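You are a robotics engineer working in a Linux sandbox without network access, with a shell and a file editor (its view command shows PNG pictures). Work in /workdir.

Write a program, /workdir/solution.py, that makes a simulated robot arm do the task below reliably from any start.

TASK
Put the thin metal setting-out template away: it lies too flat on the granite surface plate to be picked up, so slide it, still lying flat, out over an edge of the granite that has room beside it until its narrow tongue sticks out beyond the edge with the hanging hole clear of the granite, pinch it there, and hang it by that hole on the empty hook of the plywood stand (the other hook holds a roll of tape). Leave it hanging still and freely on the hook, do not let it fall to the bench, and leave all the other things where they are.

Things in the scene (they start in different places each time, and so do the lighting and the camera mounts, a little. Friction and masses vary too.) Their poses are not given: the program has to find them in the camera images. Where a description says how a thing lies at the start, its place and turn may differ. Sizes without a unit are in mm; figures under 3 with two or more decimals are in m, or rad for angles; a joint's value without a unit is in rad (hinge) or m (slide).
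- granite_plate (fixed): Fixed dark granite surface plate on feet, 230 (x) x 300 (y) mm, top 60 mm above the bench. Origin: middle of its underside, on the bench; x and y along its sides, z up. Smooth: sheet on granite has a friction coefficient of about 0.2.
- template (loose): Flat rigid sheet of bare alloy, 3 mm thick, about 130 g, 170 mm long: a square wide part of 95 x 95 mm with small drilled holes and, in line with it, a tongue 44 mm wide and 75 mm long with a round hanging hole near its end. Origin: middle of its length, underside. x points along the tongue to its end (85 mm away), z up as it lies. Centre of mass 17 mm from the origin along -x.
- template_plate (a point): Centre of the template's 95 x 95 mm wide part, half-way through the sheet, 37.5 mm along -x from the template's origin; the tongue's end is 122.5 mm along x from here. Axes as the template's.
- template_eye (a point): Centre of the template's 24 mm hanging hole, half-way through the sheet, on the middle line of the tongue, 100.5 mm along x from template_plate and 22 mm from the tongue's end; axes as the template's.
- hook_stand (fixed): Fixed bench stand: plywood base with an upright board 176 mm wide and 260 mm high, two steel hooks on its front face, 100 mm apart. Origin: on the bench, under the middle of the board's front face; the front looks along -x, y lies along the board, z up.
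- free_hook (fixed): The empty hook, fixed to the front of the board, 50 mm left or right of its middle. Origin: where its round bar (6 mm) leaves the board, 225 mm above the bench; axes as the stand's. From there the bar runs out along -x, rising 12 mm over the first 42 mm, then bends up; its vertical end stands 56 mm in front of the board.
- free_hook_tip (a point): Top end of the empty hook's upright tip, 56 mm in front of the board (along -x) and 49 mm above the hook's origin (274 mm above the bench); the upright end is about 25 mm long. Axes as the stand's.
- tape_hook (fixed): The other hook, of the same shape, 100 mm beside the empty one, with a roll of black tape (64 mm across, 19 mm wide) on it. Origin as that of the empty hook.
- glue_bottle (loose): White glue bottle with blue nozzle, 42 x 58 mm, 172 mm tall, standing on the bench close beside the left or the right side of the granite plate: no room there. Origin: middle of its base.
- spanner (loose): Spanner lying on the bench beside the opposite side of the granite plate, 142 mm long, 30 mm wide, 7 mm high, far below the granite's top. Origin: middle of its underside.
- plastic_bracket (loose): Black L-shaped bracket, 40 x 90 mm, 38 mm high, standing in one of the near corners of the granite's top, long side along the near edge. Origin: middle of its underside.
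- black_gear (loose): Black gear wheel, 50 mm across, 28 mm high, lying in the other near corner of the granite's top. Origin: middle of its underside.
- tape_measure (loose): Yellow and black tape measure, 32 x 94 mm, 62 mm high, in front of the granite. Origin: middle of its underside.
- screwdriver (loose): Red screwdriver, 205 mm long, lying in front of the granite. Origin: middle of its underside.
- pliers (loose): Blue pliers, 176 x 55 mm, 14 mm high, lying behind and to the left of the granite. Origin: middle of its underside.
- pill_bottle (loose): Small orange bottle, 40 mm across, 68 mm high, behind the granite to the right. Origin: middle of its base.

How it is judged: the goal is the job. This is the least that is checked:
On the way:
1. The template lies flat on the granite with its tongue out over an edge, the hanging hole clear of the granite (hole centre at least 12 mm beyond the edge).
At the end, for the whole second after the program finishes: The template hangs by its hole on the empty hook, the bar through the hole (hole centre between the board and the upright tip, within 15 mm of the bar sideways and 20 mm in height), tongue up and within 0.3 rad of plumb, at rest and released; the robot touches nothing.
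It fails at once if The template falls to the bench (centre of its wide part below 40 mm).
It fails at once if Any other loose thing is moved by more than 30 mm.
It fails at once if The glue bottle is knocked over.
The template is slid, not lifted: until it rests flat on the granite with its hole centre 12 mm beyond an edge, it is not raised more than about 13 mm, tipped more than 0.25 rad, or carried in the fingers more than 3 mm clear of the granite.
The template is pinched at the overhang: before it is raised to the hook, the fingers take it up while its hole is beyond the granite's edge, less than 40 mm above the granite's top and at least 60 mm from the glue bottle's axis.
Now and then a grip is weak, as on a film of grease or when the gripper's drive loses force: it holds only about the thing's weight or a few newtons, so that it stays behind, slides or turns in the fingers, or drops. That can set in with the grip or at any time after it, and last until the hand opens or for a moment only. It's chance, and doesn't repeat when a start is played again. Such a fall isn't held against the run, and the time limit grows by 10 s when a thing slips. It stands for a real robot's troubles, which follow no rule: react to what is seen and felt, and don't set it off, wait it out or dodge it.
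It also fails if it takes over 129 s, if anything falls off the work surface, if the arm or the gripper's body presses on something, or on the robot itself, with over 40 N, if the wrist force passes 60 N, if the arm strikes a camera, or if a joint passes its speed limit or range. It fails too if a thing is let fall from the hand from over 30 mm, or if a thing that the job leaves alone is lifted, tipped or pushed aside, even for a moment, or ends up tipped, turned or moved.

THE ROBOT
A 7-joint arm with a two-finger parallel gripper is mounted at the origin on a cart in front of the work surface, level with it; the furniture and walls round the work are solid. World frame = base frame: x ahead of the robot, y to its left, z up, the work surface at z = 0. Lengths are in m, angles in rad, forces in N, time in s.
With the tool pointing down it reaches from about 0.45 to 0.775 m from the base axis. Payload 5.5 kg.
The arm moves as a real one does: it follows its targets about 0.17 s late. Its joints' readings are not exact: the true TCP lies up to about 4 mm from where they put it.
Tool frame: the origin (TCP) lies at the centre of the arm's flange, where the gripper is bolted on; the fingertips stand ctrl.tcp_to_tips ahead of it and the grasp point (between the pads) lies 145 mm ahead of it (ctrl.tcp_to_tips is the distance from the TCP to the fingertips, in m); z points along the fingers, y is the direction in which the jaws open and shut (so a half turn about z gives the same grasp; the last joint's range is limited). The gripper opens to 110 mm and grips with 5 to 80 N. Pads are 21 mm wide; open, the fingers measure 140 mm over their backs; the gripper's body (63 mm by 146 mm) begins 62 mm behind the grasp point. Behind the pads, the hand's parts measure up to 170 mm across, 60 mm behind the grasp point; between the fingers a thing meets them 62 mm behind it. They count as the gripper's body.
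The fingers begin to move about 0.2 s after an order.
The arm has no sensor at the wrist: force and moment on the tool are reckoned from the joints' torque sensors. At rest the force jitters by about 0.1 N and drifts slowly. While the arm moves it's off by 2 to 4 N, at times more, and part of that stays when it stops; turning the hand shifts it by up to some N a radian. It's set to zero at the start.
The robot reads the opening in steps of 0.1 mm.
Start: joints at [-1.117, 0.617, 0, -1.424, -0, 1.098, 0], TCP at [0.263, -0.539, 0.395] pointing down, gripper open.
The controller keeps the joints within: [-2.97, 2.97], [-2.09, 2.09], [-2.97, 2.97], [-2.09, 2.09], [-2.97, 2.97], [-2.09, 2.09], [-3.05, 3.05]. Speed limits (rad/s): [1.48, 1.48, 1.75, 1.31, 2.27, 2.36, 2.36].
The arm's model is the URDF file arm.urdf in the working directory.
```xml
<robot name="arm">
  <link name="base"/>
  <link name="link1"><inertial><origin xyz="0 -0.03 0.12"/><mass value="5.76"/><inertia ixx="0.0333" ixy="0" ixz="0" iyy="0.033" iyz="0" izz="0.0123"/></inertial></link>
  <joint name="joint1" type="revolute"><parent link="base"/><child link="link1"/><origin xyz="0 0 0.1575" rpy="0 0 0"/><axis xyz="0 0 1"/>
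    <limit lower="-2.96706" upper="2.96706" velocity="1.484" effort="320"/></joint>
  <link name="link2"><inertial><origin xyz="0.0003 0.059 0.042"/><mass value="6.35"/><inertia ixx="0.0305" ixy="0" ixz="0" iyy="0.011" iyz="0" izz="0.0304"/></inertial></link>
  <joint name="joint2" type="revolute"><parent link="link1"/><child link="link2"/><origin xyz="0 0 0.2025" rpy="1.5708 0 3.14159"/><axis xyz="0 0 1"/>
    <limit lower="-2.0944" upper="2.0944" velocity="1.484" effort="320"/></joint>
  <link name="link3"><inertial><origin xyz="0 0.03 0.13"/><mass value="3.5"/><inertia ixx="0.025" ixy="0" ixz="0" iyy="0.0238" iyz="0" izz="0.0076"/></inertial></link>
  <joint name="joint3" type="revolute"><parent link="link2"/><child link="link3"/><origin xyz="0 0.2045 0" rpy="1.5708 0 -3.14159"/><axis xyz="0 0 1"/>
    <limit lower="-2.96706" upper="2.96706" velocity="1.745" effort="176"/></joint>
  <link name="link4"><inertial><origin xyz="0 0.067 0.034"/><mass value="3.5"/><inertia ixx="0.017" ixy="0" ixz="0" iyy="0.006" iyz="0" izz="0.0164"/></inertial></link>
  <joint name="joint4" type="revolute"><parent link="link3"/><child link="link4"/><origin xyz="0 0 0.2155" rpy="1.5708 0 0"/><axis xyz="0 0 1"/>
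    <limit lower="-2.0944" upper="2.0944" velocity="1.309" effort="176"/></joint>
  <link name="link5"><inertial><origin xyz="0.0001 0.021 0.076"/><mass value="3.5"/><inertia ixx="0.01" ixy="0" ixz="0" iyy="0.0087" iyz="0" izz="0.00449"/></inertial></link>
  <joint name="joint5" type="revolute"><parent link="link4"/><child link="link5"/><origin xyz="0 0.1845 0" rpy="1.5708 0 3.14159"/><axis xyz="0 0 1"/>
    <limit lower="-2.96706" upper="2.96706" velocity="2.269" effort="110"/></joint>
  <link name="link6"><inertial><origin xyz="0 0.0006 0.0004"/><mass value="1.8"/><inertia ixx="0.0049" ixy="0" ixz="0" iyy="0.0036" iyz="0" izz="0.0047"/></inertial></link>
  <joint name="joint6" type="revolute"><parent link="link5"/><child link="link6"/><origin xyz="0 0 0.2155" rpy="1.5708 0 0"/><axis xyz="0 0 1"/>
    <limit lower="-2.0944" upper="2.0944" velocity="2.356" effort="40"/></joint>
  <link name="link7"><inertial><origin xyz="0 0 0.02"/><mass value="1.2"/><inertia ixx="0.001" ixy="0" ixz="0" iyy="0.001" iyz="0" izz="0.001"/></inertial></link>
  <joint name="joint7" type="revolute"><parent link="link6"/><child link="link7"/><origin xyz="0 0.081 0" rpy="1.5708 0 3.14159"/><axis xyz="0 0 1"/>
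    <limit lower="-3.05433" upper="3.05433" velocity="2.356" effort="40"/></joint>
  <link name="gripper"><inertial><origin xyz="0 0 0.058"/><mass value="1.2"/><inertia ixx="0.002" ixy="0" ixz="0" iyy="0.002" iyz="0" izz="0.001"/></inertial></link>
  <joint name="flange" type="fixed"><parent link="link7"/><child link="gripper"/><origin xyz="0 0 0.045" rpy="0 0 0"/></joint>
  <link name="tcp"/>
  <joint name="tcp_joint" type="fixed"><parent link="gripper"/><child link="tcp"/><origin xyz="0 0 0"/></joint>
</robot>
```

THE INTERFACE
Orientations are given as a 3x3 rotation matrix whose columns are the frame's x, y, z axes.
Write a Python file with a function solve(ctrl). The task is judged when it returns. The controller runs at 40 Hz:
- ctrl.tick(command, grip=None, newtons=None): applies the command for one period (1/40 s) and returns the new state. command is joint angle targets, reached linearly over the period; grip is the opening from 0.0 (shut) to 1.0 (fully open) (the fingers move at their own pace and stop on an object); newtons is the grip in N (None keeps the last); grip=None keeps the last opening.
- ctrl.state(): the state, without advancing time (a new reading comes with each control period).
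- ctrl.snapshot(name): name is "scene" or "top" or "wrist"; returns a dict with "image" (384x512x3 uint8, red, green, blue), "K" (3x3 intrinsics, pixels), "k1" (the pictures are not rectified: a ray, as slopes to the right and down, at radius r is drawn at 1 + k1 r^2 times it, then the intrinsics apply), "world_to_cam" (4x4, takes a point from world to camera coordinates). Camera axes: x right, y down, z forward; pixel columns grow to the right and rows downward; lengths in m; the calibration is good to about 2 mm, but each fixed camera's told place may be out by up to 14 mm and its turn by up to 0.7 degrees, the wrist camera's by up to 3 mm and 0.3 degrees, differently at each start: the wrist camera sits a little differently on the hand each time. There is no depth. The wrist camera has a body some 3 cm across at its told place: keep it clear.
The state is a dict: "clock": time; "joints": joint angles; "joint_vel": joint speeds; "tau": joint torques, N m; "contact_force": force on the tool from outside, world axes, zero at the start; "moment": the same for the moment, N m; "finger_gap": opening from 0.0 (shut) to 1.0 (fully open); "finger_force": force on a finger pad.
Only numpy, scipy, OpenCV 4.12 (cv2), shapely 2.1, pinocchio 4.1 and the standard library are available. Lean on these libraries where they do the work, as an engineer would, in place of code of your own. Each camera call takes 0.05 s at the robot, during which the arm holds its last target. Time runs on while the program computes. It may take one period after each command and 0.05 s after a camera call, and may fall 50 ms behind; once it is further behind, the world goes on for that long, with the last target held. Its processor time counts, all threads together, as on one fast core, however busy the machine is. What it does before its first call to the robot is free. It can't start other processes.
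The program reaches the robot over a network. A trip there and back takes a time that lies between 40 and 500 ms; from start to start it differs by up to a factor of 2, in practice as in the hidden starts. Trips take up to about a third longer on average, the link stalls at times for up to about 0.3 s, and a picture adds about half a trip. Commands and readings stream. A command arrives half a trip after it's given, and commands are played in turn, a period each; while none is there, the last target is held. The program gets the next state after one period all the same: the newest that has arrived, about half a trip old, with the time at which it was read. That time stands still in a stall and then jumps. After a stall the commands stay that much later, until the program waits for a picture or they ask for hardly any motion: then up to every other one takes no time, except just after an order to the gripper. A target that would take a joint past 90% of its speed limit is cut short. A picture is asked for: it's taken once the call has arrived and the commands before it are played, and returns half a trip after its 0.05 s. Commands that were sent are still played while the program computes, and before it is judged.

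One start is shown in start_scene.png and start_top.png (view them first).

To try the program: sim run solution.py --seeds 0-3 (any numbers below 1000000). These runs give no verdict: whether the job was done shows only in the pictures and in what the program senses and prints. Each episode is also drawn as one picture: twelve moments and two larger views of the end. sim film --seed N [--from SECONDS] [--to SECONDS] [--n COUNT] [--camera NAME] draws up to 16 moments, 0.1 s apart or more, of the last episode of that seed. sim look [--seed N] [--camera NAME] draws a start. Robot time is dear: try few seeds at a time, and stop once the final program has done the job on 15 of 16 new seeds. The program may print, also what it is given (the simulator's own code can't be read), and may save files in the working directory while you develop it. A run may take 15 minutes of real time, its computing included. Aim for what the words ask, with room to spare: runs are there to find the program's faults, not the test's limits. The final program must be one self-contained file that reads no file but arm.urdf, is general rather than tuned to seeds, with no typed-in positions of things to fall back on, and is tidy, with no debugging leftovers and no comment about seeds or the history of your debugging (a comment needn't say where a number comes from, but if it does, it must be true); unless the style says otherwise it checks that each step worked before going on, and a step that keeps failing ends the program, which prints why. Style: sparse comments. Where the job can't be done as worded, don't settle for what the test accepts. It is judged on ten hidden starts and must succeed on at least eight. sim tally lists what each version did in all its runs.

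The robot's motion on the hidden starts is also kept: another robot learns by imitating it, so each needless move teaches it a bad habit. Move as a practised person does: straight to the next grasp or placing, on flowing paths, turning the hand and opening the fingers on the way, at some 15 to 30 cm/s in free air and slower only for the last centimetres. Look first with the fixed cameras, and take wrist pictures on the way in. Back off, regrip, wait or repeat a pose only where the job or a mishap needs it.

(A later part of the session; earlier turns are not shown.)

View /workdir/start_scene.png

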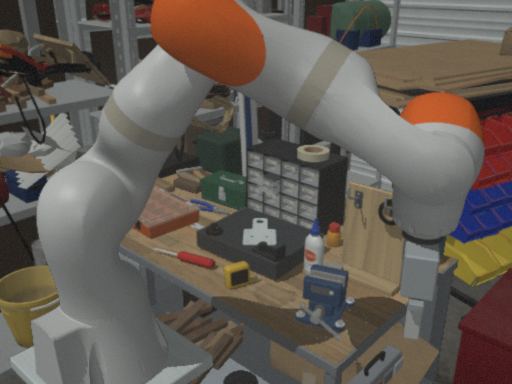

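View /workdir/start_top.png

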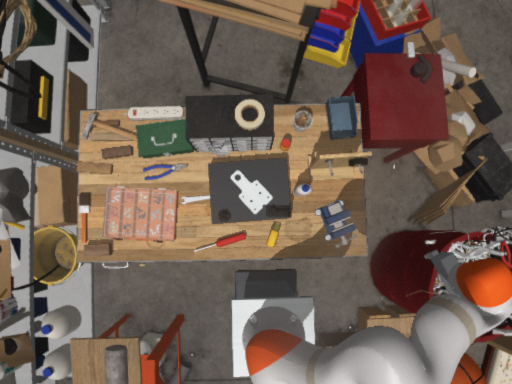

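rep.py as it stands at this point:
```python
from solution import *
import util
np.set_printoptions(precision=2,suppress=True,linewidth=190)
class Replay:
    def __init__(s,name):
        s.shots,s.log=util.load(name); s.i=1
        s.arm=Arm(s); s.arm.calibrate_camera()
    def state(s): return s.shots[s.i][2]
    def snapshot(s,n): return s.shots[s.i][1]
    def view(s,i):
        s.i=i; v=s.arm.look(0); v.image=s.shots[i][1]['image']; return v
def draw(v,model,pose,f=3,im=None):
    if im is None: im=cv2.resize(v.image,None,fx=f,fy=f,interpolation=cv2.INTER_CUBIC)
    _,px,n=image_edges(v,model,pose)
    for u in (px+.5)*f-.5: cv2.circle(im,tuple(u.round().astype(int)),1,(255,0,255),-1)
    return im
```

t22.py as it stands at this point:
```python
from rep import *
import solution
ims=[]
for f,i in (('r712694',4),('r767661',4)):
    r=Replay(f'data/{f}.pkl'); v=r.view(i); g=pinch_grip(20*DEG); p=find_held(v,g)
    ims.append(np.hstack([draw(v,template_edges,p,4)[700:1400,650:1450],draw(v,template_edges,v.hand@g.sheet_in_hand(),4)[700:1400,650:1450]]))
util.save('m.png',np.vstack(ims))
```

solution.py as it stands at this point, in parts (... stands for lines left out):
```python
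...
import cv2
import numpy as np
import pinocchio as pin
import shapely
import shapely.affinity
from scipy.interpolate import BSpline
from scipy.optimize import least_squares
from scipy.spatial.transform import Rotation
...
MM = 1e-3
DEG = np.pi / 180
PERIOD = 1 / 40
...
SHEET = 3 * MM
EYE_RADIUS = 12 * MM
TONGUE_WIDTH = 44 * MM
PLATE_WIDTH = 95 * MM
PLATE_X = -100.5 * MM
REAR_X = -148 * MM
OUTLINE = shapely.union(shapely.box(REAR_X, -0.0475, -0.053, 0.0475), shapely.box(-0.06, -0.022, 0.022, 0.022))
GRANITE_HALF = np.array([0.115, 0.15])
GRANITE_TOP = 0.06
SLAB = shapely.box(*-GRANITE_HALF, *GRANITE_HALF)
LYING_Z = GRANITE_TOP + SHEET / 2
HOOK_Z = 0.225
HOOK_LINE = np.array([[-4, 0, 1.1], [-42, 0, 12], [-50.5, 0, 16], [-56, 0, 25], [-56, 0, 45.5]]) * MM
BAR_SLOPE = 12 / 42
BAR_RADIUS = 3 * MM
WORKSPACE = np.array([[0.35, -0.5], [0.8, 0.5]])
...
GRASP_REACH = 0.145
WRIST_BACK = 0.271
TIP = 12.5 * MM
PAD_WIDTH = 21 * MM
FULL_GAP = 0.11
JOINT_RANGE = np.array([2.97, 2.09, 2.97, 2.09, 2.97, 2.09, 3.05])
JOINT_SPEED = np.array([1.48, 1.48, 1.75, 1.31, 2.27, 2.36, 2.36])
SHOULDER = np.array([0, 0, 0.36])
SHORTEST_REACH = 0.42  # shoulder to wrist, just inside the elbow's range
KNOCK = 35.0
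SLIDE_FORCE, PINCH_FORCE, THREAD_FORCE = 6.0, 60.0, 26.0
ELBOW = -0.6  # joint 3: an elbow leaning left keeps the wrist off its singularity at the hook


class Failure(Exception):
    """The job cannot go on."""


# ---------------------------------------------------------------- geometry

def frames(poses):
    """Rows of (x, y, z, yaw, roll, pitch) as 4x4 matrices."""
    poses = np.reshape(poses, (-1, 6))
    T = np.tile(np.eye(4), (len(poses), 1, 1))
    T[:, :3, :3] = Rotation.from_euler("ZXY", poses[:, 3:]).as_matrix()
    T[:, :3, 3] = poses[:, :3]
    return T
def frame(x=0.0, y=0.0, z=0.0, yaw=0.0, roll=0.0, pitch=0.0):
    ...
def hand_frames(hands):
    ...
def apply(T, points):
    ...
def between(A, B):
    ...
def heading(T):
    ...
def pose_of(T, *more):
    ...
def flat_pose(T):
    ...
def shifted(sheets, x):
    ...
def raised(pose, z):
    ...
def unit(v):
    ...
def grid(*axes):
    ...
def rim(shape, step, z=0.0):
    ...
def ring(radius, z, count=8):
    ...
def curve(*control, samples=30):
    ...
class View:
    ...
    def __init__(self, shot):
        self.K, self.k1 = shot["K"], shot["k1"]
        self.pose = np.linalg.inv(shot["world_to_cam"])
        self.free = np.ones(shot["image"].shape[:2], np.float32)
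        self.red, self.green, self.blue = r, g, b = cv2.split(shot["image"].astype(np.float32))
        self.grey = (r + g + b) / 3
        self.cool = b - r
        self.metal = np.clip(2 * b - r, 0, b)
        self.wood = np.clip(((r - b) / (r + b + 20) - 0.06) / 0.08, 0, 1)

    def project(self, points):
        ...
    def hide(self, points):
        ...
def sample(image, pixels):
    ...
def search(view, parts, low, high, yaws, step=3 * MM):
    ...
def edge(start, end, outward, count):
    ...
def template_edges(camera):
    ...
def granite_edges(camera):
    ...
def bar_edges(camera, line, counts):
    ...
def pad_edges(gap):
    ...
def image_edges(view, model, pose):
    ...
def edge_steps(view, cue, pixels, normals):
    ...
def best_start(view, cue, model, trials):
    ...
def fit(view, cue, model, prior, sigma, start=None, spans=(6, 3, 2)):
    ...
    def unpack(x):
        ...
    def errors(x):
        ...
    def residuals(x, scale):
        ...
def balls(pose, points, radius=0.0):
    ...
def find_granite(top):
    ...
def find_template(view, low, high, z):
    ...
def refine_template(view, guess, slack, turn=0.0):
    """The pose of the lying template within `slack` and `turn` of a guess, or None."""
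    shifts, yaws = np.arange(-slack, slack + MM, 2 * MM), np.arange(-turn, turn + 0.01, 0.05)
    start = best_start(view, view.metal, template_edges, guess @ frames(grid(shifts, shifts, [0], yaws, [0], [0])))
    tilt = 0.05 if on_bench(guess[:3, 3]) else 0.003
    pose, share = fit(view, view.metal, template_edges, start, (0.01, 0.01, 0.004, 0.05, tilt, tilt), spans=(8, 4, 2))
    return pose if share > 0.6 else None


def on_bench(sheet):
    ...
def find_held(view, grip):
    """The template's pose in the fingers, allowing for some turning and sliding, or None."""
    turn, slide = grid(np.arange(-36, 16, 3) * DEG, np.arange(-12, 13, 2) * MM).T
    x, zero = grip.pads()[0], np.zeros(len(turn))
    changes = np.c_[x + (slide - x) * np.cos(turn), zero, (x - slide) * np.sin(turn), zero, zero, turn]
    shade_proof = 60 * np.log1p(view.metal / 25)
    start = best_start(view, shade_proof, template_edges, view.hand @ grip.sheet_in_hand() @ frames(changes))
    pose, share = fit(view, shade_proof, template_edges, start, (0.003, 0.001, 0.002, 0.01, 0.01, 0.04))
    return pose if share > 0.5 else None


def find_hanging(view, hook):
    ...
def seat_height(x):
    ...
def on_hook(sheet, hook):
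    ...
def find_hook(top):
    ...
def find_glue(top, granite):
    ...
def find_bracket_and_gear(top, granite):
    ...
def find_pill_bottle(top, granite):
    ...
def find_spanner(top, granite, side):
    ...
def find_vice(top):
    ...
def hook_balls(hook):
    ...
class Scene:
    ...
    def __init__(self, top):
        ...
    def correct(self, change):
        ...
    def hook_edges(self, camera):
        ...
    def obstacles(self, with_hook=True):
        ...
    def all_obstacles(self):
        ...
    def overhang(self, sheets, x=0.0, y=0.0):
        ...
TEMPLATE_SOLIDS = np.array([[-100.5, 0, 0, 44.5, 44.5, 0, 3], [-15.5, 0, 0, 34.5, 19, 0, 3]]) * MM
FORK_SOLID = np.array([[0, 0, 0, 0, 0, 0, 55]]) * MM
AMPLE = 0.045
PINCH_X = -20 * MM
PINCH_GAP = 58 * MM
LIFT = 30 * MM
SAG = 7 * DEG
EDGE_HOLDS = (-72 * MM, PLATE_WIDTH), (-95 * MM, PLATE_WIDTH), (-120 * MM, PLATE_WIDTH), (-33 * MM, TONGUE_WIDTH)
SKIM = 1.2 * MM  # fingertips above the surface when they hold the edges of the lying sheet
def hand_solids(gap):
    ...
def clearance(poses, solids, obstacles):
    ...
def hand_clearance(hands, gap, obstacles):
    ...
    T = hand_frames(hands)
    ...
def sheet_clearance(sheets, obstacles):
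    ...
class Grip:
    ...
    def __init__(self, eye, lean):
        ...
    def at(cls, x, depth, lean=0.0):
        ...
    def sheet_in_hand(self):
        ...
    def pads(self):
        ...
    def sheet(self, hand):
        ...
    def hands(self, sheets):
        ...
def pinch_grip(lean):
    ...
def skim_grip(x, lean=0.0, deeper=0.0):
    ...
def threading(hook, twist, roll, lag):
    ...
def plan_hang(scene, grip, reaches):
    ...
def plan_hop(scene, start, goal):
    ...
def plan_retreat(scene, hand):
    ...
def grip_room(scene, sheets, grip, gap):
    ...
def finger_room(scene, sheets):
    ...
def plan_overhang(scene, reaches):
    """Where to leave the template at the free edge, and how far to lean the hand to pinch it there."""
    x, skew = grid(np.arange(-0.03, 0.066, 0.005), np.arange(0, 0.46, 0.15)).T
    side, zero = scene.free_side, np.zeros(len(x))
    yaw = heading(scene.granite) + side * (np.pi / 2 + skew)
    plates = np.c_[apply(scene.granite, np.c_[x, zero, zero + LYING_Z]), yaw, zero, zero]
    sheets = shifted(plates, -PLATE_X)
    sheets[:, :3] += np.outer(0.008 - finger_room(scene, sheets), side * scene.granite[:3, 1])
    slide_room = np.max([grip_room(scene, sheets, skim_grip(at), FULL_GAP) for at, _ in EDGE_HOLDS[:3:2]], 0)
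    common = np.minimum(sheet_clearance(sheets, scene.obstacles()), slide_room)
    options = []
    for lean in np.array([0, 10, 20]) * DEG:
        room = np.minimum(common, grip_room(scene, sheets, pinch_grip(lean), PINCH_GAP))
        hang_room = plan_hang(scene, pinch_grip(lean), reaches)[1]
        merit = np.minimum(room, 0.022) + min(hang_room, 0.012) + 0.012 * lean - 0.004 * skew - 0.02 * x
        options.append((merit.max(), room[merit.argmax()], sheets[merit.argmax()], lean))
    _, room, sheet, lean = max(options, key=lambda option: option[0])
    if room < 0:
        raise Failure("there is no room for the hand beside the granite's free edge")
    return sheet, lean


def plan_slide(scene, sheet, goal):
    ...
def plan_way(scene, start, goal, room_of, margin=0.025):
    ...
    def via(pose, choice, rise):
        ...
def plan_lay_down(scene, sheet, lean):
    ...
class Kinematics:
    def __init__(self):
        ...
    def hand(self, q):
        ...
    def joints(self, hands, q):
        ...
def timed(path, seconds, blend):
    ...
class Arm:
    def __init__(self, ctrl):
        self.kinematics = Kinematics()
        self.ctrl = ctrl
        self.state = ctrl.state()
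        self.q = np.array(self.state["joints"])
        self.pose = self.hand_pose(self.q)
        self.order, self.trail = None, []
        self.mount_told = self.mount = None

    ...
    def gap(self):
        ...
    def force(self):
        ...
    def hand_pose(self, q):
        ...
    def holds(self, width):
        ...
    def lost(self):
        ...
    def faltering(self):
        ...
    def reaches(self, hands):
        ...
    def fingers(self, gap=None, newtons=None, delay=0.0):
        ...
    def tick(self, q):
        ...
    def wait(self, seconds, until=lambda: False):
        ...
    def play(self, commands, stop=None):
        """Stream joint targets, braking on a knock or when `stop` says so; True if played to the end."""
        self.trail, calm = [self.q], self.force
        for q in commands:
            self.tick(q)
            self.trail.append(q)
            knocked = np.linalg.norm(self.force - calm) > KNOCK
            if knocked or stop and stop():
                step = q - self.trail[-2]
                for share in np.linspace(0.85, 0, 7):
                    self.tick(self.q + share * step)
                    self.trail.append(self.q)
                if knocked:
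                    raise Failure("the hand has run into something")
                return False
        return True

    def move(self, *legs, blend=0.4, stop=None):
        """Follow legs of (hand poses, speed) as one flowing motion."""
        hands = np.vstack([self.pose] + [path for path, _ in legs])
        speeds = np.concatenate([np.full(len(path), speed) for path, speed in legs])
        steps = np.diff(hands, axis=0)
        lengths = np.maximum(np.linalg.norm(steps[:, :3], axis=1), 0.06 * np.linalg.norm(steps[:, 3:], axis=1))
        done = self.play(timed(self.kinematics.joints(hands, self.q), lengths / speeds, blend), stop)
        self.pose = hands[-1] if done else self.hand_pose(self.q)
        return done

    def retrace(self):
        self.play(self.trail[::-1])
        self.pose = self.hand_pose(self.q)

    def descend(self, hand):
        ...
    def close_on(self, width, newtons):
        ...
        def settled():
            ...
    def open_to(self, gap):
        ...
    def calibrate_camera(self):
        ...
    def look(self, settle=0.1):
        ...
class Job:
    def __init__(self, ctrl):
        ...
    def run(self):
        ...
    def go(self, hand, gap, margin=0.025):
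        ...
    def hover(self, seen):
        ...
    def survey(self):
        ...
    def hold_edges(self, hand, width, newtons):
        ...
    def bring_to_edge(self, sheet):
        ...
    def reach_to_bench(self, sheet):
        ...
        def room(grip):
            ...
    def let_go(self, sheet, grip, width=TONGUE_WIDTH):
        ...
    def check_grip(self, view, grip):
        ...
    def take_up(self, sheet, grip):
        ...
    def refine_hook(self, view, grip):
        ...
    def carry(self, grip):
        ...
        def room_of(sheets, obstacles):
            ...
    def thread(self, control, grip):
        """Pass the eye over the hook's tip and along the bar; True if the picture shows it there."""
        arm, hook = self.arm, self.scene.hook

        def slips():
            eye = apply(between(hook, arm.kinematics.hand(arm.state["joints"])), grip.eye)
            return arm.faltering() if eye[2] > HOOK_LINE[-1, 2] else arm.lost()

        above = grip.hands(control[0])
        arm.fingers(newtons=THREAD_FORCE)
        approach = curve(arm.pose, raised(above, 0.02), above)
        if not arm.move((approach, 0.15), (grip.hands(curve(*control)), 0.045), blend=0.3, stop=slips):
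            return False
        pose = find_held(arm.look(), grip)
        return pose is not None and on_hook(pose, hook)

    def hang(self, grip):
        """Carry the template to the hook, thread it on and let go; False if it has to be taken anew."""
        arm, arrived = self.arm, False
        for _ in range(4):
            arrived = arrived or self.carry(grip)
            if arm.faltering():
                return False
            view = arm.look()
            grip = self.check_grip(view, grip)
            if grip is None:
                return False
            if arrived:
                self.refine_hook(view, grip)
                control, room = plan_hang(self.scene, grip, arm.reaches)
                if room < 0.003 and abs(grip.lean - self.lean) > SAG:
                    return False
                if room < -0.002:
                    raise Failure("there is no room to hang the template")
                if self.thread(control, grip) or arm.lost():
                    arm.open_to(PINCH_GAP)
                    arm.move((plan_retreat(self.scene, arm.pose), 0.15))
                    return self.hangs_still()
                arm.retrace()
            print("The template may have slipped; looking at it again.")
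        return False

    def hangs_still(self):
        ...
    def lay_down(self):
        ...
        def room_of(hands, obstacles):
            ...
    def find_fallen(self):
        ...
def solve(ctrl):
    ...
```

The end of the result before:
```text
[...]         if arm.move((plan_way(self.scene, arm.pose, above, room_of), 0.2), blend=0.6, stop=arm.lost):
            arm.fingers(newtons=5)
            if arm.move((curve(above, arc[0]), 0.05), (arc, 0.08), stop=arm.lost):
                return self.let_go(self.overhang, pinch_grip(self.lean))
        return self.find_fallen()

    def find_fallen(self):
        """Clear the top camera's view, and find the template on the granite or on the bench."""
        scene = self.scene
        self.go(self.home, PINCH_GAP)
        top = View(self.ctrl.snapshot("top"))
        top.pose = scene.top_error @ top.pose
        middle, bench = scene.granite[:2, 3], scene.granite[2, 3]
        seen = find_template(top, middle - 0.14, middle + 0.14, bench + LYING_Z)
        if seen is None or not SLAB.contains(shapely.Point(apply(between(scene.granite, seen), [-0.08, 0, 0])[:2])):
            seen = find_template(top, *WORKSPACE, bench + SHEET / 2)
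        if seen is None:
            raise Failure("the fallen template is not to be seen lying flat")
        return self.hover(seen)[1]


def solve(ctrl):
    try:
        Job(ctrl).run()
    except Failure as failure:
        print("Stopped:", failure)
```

```bash
cd /workdir && python - <<'EOF'
s=open('solution.py').read()
def rep(old,new,n=1):
    global s
    assert s.count(old)==n,(s.count(old),old)
    s=s.replace(old,new)
rep('''    """The job cannot go on."""
''','''    """The job cannot go on."""


class Knock(Failure):
    """The hand has run into something."""
''')
rep('''                if knocked:
                    raise Failure("the hand has run into something")
''','''                self.pose = self.hand_pose(self.q)
                if knocked:
                    raise Knock("the hand has run into something")
''')
rep('''        self.pose = hands[-1] if done else self.hand_pose(self.q)
''','''        if done:
            self.pose = hands[-1]
''')
rep('''        if not arm.move((approach, 0.15), (grip.hands(curve(*control)), 0.045), blend=0.3, stop=slips):
            return False
        pose = find_held(arm.look(), grip)
''','''        try:
            done = arm.move((approach, 0.15), (grip.hands(curve(*control)), 0.045), blend=0.3, stop=slips)
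        except Knock:
            done = False
        pose = find_held(arm.look(), grip) if done else None
''')
rep('''                if self.thread(control, grip) or arm.lost():
''','''                seated = self.thread(control, grip)
                if not seated and not arm.lost():
                    arm.retrace()
                if seated or arm.lost():
''')
rep('''                    return self.hangs_still()
                arm.retrace()
''','''                    return self.hangs_still()
''')
rep("for at, _ in EDGE_HOLDS[:3:2]], 0)","for at, _ in EDGE_HOLDS[:3]], 0)")
open('solution.py','w').write(s)
EOF
cat > t25.py <<'EOF'
from rep import *
import solution
F=solution.fit; sh=[]
def rec(*a,**k):
    r=F(*a,**k); sh.append(r[1]); return r
solution.fit=rec
for f in 'r792838 r041020 r767661 r605103 r605092 r756164 r603919 r712694 r332116 r606878 r781877 r565261 r634221'.split():
    r=Replay(f'data/{f}.pkl'); top=View(r.shots[0][1]); G=find_granite(top); seen=find_template(top,G[:2,3]-.1,G[:2,3]+.1,LYING_Z)
    row=[]
    for i in (2,3):
        for mode in (0,1):
            v=r.view(i)
            if mode: v.metal=60*np.log1p(v.metal/25)
            if i==2: p=refine_template(v,seen,.04); z=p[2,3] if not mode else z
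            else:
                lean=-r.arm.hand_pose(r.shots[3][2]['joints'])[5]; g=v.hand@pinch_grip(lean).sheet_in_hand(); g[2,3]=z; g=frames(flat_pose(g))[0]; p=refine_template(v,g,.008)
            row+=[sh[-1],*(between(seen if i==2 else g,p)[[0,2],3]*1e3)]
    print(f,np.array(row))
EOF
python t25.py
```

```text
r792838 [1.   3.86 0.26 1.   3.84 0.4  0.79 1.21 0.15 0.83 1.13 0.04]
r041020 [ 1.   10.13  0.28  1.   10.12  0.37  0.88  3.51 -0.19  0.85  3.62 -0.  ]
r767661 [ 1.   -5.45  0.23  1.   -5.44  0.25  0.84  3.28  2.19  0.92  2.55 -0.12]
r605103 [ 1.    8.14  0.53  1.    8.15  0.56  0.79  1.51  0.14  0.77  1.42 -0.06]
r605092 [ 1.   -8.21  0.48  1.   -8.22  0.34  0.91  1.02 -0.33  0.91  1.08 -0.2 ]
r756164 [ 1.   -6.78  0.31  1.   -6.78  0.35  0.93  2.08 -0.67  0.93  2.12 -0.62]
r603919 [ 1.   -0.19  0.11  1.   -0.18  0.06  0.8   0.28  0.21  0.76  0.29  0.2 ]
r712694 [ 1.    1.98  0.5   1.    2.    0.49  0.84  0.91 -0.31  0.82  0.93 -0.27]
r332116 [ 1.    1.26  0.5   1.    1.26  0.58  0.87  1.38 -0.78  0.87  1.44 -0.67]
r606878 [ 1.    3.85  0.33  1.    3.84  0.39  0.8   0.96  0.34  0.8   0.71 -0.02]
r781877 [  0.97 -13.27   0.38   1.   -13.27   0.45   0.78   1.37   0.06   0.78   1.32  -0.01]
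r565261 [ 1.   16.61  0.21  1.   16.6   0.15  0.79  2.38  0.26  0.84  2.25  0.06]
r634221 [ 1.    8.15  0.58  1.    8.15  0.62  0.88  1.05 -0.9   0.91  1.09 -0.84]
```

```bash
cd /workdir && python - <<'EOF'
s=open('solution.py').read()
def rep(old,new,n=1):
    global s
    assert s.count(old)==n,(s.count(old),old)
    s=s.replace(old,new)
rep('''        self.metal = np.clip(2 * b - r, 0, b)
''','''        self.metal = np.clip(2 * b - r, 0, b)
        self.log_metal = 60 * np.log1p(self.metal / 25)  # keeps edges in shadow as strong as lit ones
''')
rep("    shade_proof = 60 * np.log1p(view.metal / 25)\n","")
s=s.replace("shade_proof","view.log_metal")
rep('''    start = best_start(view, view.metal, template_edges, guess @ frames(grid(shifts, shifts, [0], yaws, [0], [0])))
    tilt = 0.05 if on_bench(guess[:3, 3]) else 0.003
    pose, share = fit(view, view.metal, template_edges, start, (0.01, 0.01, 0.004, 0.05, tilt, tilt), spans=(8, 4, 2))
''','''    start = best_start(view, view.log_metal, template_edges, guess @ frames(grid(shifts, shifts, [0], yaws, [0], [0])))
    tilt = 0.05 if on_bench(guess[:3, 3]) else 0.003
    pose, share = fit(view, view.log_metal, template_edges, start, (0.01, 0.01, 0.004, 0.05, tilt, tilt),
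                      spans=(8, 4, 2))
''')
open('solution.py','w').write(s)
EOF
awk 'length>120{print NR": "$0}' solution.py
mk(){ (cat solution.py wrap.py; echo "_SHOT,_AT,_LEN,_KIND,_BACK=$2"; cat inj.py) > dev_$1.py; }; mk d "5,50,6,'drop',60"; mk f "6,30,0,'weak',60"
(sim run dev_d.py --seeds 11 > a.log & sim run dev_f.py --seeds 10 > b.log; wait); cat a.log b.log
```

```text
seed 11: ran (55.03 s, 0.81 s of it while the program computed)
  peaks (forces smoothed over 0.04 s; joint_speed as a share of its limit): {'wrist_N': 6.01, 'joint_speed': 0.7}
  printed:
    The template did not come up squarely; taking it again.
    INJECT drop
    The template did not come up squarely; taking it again.
    The template has moved in the fingers; laying it down to take it again.
    The template did not come up squarely; taking it again.
    The template hangs still on the empty hook.
    saved data/r565261.pkl
seed 11 drawn, picture: /workdir/pics/film_40_11.png
1 run
seed 10: ran (37.78 s, 0.46 s of it while the program computed)
  peaks (forces smoothed over 0.04 s; joint_speed as a share of its limit): {'wrist_N': 6.98, 'joint_speed': 0.68}
  printed:
    INJECT weak
    The template may have slipped; looking at it again.
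    The template has moved in the fingers; laying it down to take it again.
    The template hangs still on the empty hook.
    saved data/r593442.pkl
seed 10 drawn, picture: /workdir/pics/film_39_10.png
1 run
```

```bash
cd /workdir && cat > t26.py <<'EOF'
from rep import *
import solution,sys
F=solution.fit; sh=[]
def rec(*a,**k):
    r=F(*a,**k); sh.append(r[1]); return r
solution.fit=rec
r=Replay(sys.argv[1]); last=None
for q,k,s in r.log:
    cur=(round(s['finger_force']/8),round(s['finger_gap']*110/10))
    if k or (cur!=last and abs(s['finger_gap']*110-43)<3): print(round(s['clock'],2),k,round(s['finger_force'],1),round(s['finger_gap']*110,1))
    last=cur
for i in range(2,len(r.shots)):
    st=r.shots[i][2]
    if r.shots[i][0]!='wrist' or abs(st['finger_gap']*110-43)>2: continue
    v=r.view(i); g=pinch_grip(20*DEG); p=find_held(v,g)
    print(i,round(st['clock'],1),round(st['finger_force'],1),round(sh[-1],2),None if p is None else pose_of(between(v.hand@g.sheet_in_hand(),p))/[MM,MM,MM,DEG,DEG,DEG])
EOF
python t26.py data/r565261.pkl
```

View /workdir/pics/film_40_11.png

```text
0.84 {'grip': 0.9727272727272727, 'newtons': 20} 0.0 109.9
4.34 {'grip': 0.9727272727272727, 'newtons': None} 0.0 107.0
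5.44 {'grip': 0.0, 'newtons': 6.0} 0.0 107.0
7.49 {'grip': 0.9818181818181818, 'newtons': 20} 6.0 94.3
8.33 {'grip': 0.5272727272727273, 'newtons': None} 0.0 108.0
9.87 {'grip': 0.5272727272727273, 'newtons': None} 0.0 58.0
10.68 {'grip': 0.0, 'newtons': 60.0} 0.0 58.0
11.19 {} 60.4 42.9
11.22 {} 60.0 42.7
11.41 {} 25.2 43.2
11.44 {} 8.6 43.6
12.29 {'grip': 0.5181818181818182, 'newtons': 20} 0.0 0.5
12.89 {} 0.0 42.0
13.24 {'grip': 0.5272727272727273, 'newtons': None} 0.0 57.0
13.99 {'grip': 0.5272727272727273, 'newtons': None} 0.0 58.0
14.03 {'grip': 0.5} 0.0 58.0
14.18 {'grip': 0.0, 'newtons': 60} 0.0 58.0
14.71 {} 0.0 43.6
14.78 {'grip': 0.0, 'newtons': 60.0} 0.5 16.4
14.81 {'grip': 0.5181818181818182, 'newtons': 20} 0.4 9.8
15.77 {'grip': 0.5272727272727273, 'newtons': None} 0.0 57.0
17.07 {'grip': 0.5272727272727273, 'newtons': 20} 0.0 58.0
20.02 {'grip': 0.9727272727272727, 'newtons': 20} 0.0 58.0
23.16 {'grip': 0.5272727272727273, 'newtons': 20} 0.0 107.0
25.12 {'grip': 0.5272727272727273, 'newtons': None} 0.0 58.0
25.93 {'grip': 0.0, 'newtons': 60.0} 0.0 58.0
26.46 {} 60.1 42.7
26.48 {} 60.0 42.7
26.95 {} 60.0 42.7
27.02 {} 60.0 42.7
32.8 {'grip': None, 'newtons': 5} 60.0 42.7
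33.07 {} 4.9 43.3
36.18 {'grip': 0.5181818181818182, 'newtons': 20} 5.0 43.7
36.44 {} 20.2 43.3
36.64 {} 0.7 43.8
36.98 {'grip': 0.5272727272727273, 'newtons': None} 0.0 57.0
37.88 {'grip': 0.5272727272727273, 'newtons': None} 0.0 58.0
38.73 {'grip': 0.0, 'newtons': 60.0} 0.0 58.0
39.23 {} 1.5 43.8
39.25 {} 60.1 42.7
39.27 {} 60.0 42.7
39.43 {} 25.2 43.2
39.55 {} 4.7 43.7
40.35 {'grip': 0.5181818181818182, 'newtons': 20} 0.0 0.5
41.33 {'grip': 0.5272727272727273, 'newtons': None} 0.0 57.0
42.05 {'grip': 0.5272727272727273, 'newtons': None} 0.0 58.0
42.84 {'grip': 0.0, 'newtons': 60.0} 0.0 58.0
43.38 {} 60.4 42.9
43.44 {} 60.0 42.7
46.92 {'grip': None, 'newtons': 26.0} 60.0 42.7
47.17 {} 25.9 43.1
50.35 {'grip': 0.5272727272727273, 'newtons': 20} 26.0 43.2
50.62 {} 20.0 43.3
10 27.6 60.0 1.0 [-9.97 -0.09 -8.88 -0.02 -0.01 24.89]
11 30.8 60.0 0.86 [-9.54  0.15 -8.61 -0.34  0.31 22.69]
15 44.5 60.0 0.83 [-0.01 -0.08 -0.19 -0.12 -0.15 -0.16]
16 46.8 60.0 0.9 [-0.2  -0.05 -0.39 -0.1   0.15  0.07]
17 50.3 26.0 0.73 [-0.15  0.03 -0.29 -0.12 -0.08  0.35]
```

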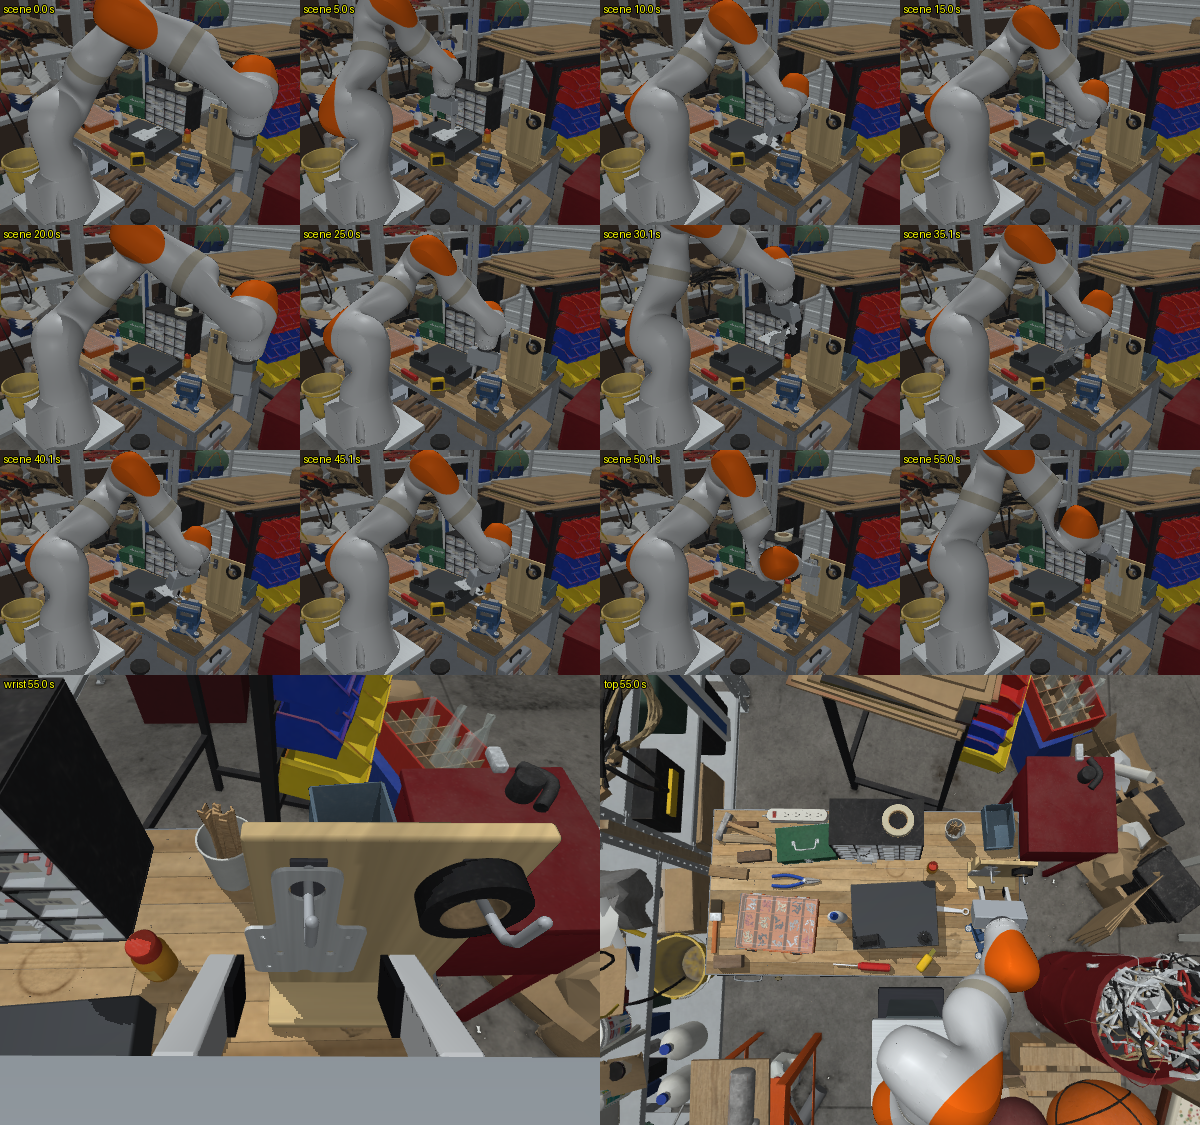

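```bash
cd /workdir && grep -n -i "report\|seed\|debug" solution.py; md5sum solution.py; sim run solution.py --seeds 1000-1003
```

```text
84df293d51e254af0d51a23cf63c190c  solution.py
seed 1000: ran (23.49 s, 0.28 s of it while the program computed)
  peaks (forces smoothed over 0.04 s; joint_speed as a share of its limit): {'wrist_N': 3.39, 'joint_speed': 0.7}
  printed:
    The template hangs still on the empty hook.
seed 1001: ran (22.99 s, 0.33 s of it while the program computed)
  peaks (forces smoothed over 0.04 s; joint_speed as a share of its limit): {'wrist_N': 5.64, 'joint_speed': 0.68}
  printed:
    The template hangs still on the empty hook.
seed 1002: ran (33.68 s, 0.52 s of it while the program computed)
  peaks (forces smoothed over 0.04 s; joint_speed as a share of its limit): {'wrist_N': 19.88, 'joint_speed': 0.7}
  printed:
    The template may have slipped; looking at it again.
    The template hangs still on the empty hook.
seed 1003: ran (25.08 s, 0.38 s of it while the program computed)
  peaks (forces smoothed over 0.04 s; joint_speed as a share of its limit): {'wrist_N': 12.67, 'joint_speed': 0.69}
  printed:
    The template hangs still on the empty hook.
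seed 1000 drawn, picture: /workdir/pics/film_44_1000.png
seed 1001 drawn, picture: /workdir/pics/film_44_1001.png
seed 1002 drawn, picture: /workdir/pics/film_44_1002.png
seed 1003 drawn, picture: /workdir/pics/film_44_1003.png
4 run
```

View /workdir/pics/film_44_1002.png

```bash
cd /workdir && sim film --seed 1002 --from 16 --to 28 --n 16 --camera wrist; sim film --seed 1003 --from 16.5 --to 21 --n 16 --camera wrist; sim tally | tail -12
```

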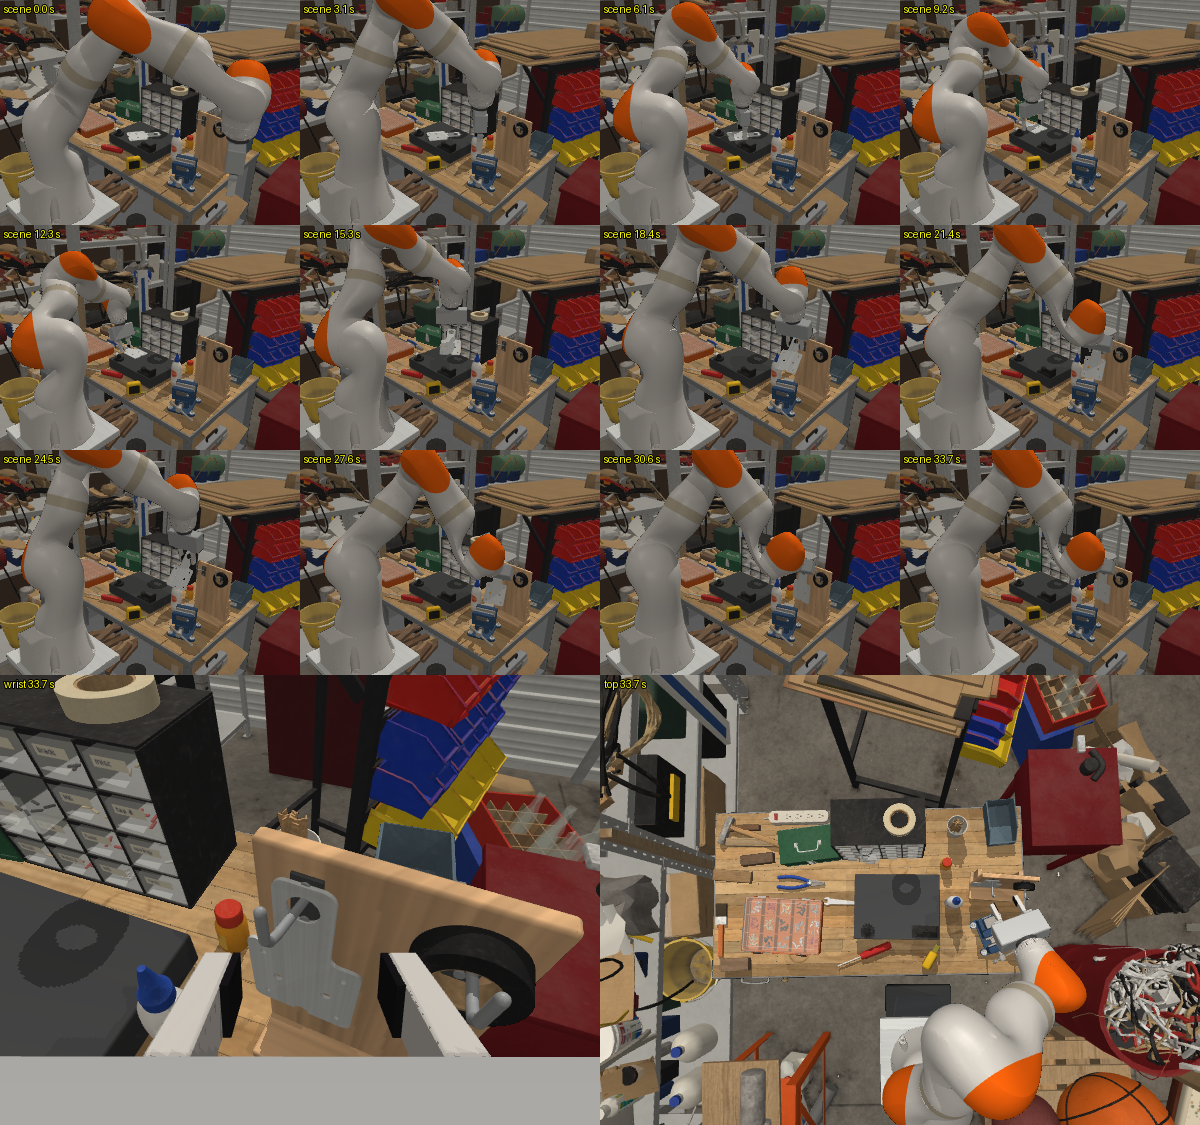

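```text
picture: /workdir/pics/part_5_1002.png
picture: /workdir/pics/part_6_1003.png
version 9, dev.py: 4 runs, on seeds 209,212-213,233; peak wrist force 18 N, highest fall 1 mm, largest shift of a thing to be left alone 0 mm
version 10, dev_a.py: 1 runs, on seeds 3; peak wrist force 6 N, highest fall 1 mm, largest shift of a thing to be left alone 0 mm
version 11, dev_e.py: 1 runs, on seeds 8; peak wrist force 6 N, highest fall 0 mm, largest shift of a thing to be left alone 0 mm
version 12, dev_b.py: 1 runs, on seeds 5; peak wrist force 3 N, highest fall 0 mm, largest shift of a thing to be left alone 0 mm
version 13, dev_c.py: 1 runs, on seeds 6; peak wrist force 6 N, highest fall 60 mm, largest shift of a thing to be left alone 0 mm
version 14, dev_d.py: 2 runs, on seeds 9,11; peak wrist force 6 N, highest fall 103 mm, largest shift of a thing to be left alone 18 mm
version 15, dev_d.py: 2 runs, on seeds 8,11; peak wrist force 6 N, highest fall 103 mm, largest shift of a thing to be left alone 0 mm
version 16, dev_d.py: 2 runs, on seeds 8,11; peak wrist force 17 N, highest fall 103 mm, largest shift of a thing to be left alone 4 mm
version 17, dev_d.py: 2 runs, on seeds 8,11; peak wrist force 6 N, highest fall 103 mm, largest shift of a thing to be left alone 0 mm
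version 18, dev_f.py: 1 runs, on seeds 10; peak wrist force 7 N, highest fall 0 mm, largest shift of a thing to be left alone 0 mm
version 19, dev_d.py: 1 runs, on seeds 11; peak wrist force 6 N, highest fall 5 mm, largest shift of a thing to be left alone 11 mm
version 20, solution.py as it stands: 4 runs, on seeds 1000-1003; peak wrist force 20 N, highest fall 1 mm, largest shift of a thing to be left alone 0 mm
```

View /workdir/pics/part_5_1002.png

View /workdir/pics/part_6_1003.png

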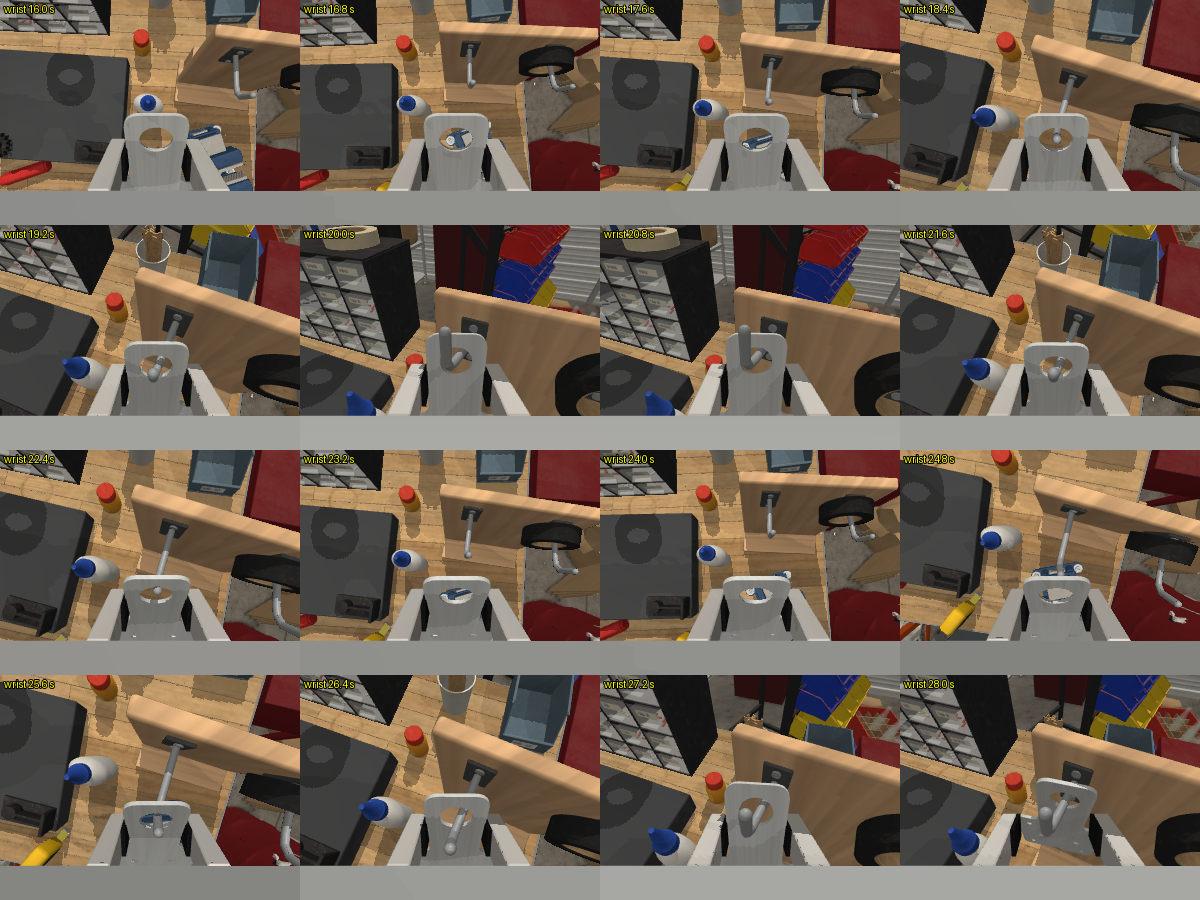

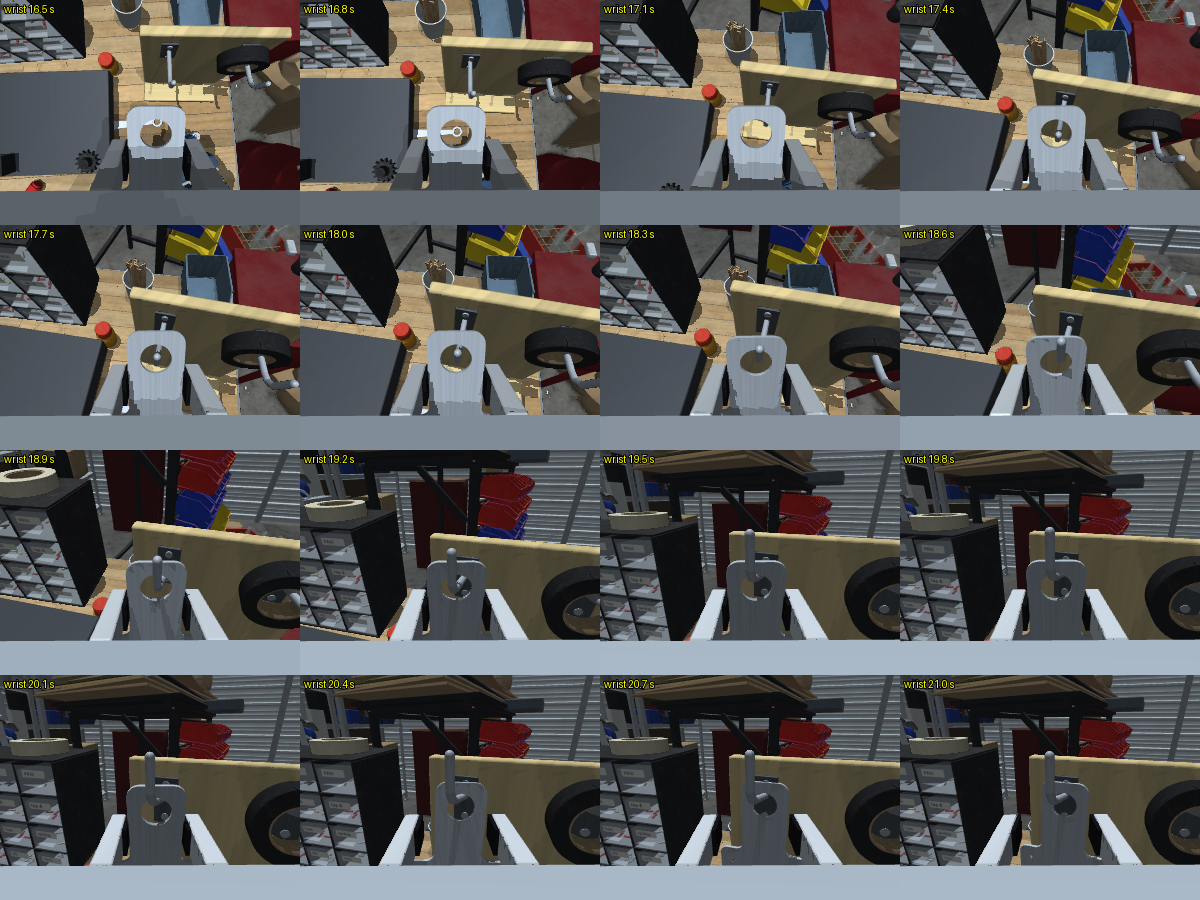

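```bash
cd /workdir && cat > thr.py <<'EOF'
from solution import *
np.set_printoptions(precision=1,suppress=True,linewidth=200)
line=shapely.LineString(HOOK_LINE[:,::2]); xz=shapely.get_coordinates(shapely.line_interpolate_point(line,np.linspace(0,1,90),normalized=True)); BAR=np.insert(xz,1,0,axis=1)
def gap(T):
    p=apply(np.linalg.inv(T),BAR); r=np.hypot(p[:,0],p[:,1]); a=np.maximum(np.maximum(.012-r,p[:,0]-.022),0); b=np.maximum(abs(p[:,2])-.0015,0); d=np.hypot(a,b)-.003; i=d.argmin(); return d[i]*1e3,p[i,0]*1e3
if __name__=='__main__':
  for tw,ro,lag in ((0,0,0),(16,0,0),(24,0,0),(32,0,0),(16,0,1),(24,0,.5),(24,-20,1),(20,10,0),(12,-10,1)):
    c=threading(np.eye(4),np.array([tw*DEG]),np.array([ro*DEG]),np.array([lag]))[:,0]; S=frames(curve(*c,samples=19)); G=np.array([gap(T) for T in S]); print(tw,ro,lag,G[:,0]*np.sign(G[:,1]))
EOF
python thr.py; cat solution.py wrap.py > dev.py; sim run dev.py --seeds 1002,1003
```

```text
0 0 0 [-6.  -5.2 -5.  -4.7  5.3  5.8  6.6 -6.5 -6.8 -7.2 -6.8 -6.5 -6.1 -5.7 -5.7 -6.  -7.4  6.4  1.9]
16 0 0 [-6.  -5.2 -5.  -4.7  5.3  5.7  6.5 -6.5 -6.9 -7.1 -6.8 -6.5 -6.1 -5.6 -5.6 -5.9 -7.   6.1  1.8]
24 0 0 [-6.  -5.2 -5.  -4.7  5.3  5.7  6.4 -6.5 -6.9 -6.9 -6.7 -6.5 -5.9 -5.5 -5.4 -5.6 -6.5  5.6  1.7]
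32 0 0 [-6.  -5.2 -5.  -4.7  5.2  5.6  6.2 -6.4 -6.9 -6.8 -6.6 -6.2 -5.7 -5.1 -4.9 -5.  -5.7  4.5  1.2]
16 0 1 [-6.  -5.2 -5.  -4.7  5.3  6.  -6.9 -6.8 -6.9 -6.6 -6.5 -6.2 -5.7 -5.3 -5.7 -6.5 -7.6  6.4  1.8]
24 0 0.5 [-6.  -5.2 -5.  -4.7  5.3  5.8  6.6 -6.6 -6.9 -6.7 -6.7 -6.6 -6.2 -5.9 -5.9 -6.1 -6.8  5.8  1.7]
24 -20 1 [-5.2 -4.5 -4.4 -4.1  4.8  5.4  6.5 -6.6 -6.9 -6.8 -6.7 -6.5 -6.1 -5.8 -5.8 -6.4 -7.2  6.1  1.7]
20 10 0 [-5.8 -5.  -4.8 -4.5  5.1  5.5  6.1 -6.4 -6.9 -6.9 -6.7 -6.5 -6.  -5.5 -5.4 -5.7 -6.8  5.9  1.8]
12 -10 1 [-5.8 -5.  -4.8 -4.5  5.2  5.8 -6.8 -6.8 -6.9 -6.7 -6.6 -6.3 -5.7 -5.5 -5.8 -6.5 -7.7  6.5  1.9]
seed 1002: ran (25.21 s, 0.26 s of it while the program computed)
  peaks (forces smoothed over 0.04 s; joint_speed as a share of its limit): {'wrist_N': 5.39, 'joint_speed': 0.7}
  printed:
    The template hangs still on the empty hook.
    saved data/r727660.pkl
seed 1003: ran (27.15 s, 0.24 s of it while the program computed)
  peaks (forces smoothed over 0.04 s; joint_speed as a share of its limit): {'wrist_N': 5.66, 'joint_speed': 0.69}
  printed:
    The template may have slipped; looking at it again.
    The template hangs still on the empty hook.
    saved data/r519871.pkl
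seed 1002 drawn, picture: /workdir/pics/film_46_1002.png
seed 1003 drawn, picture: /workdir/pics/film_46_1003.png
2 run
```

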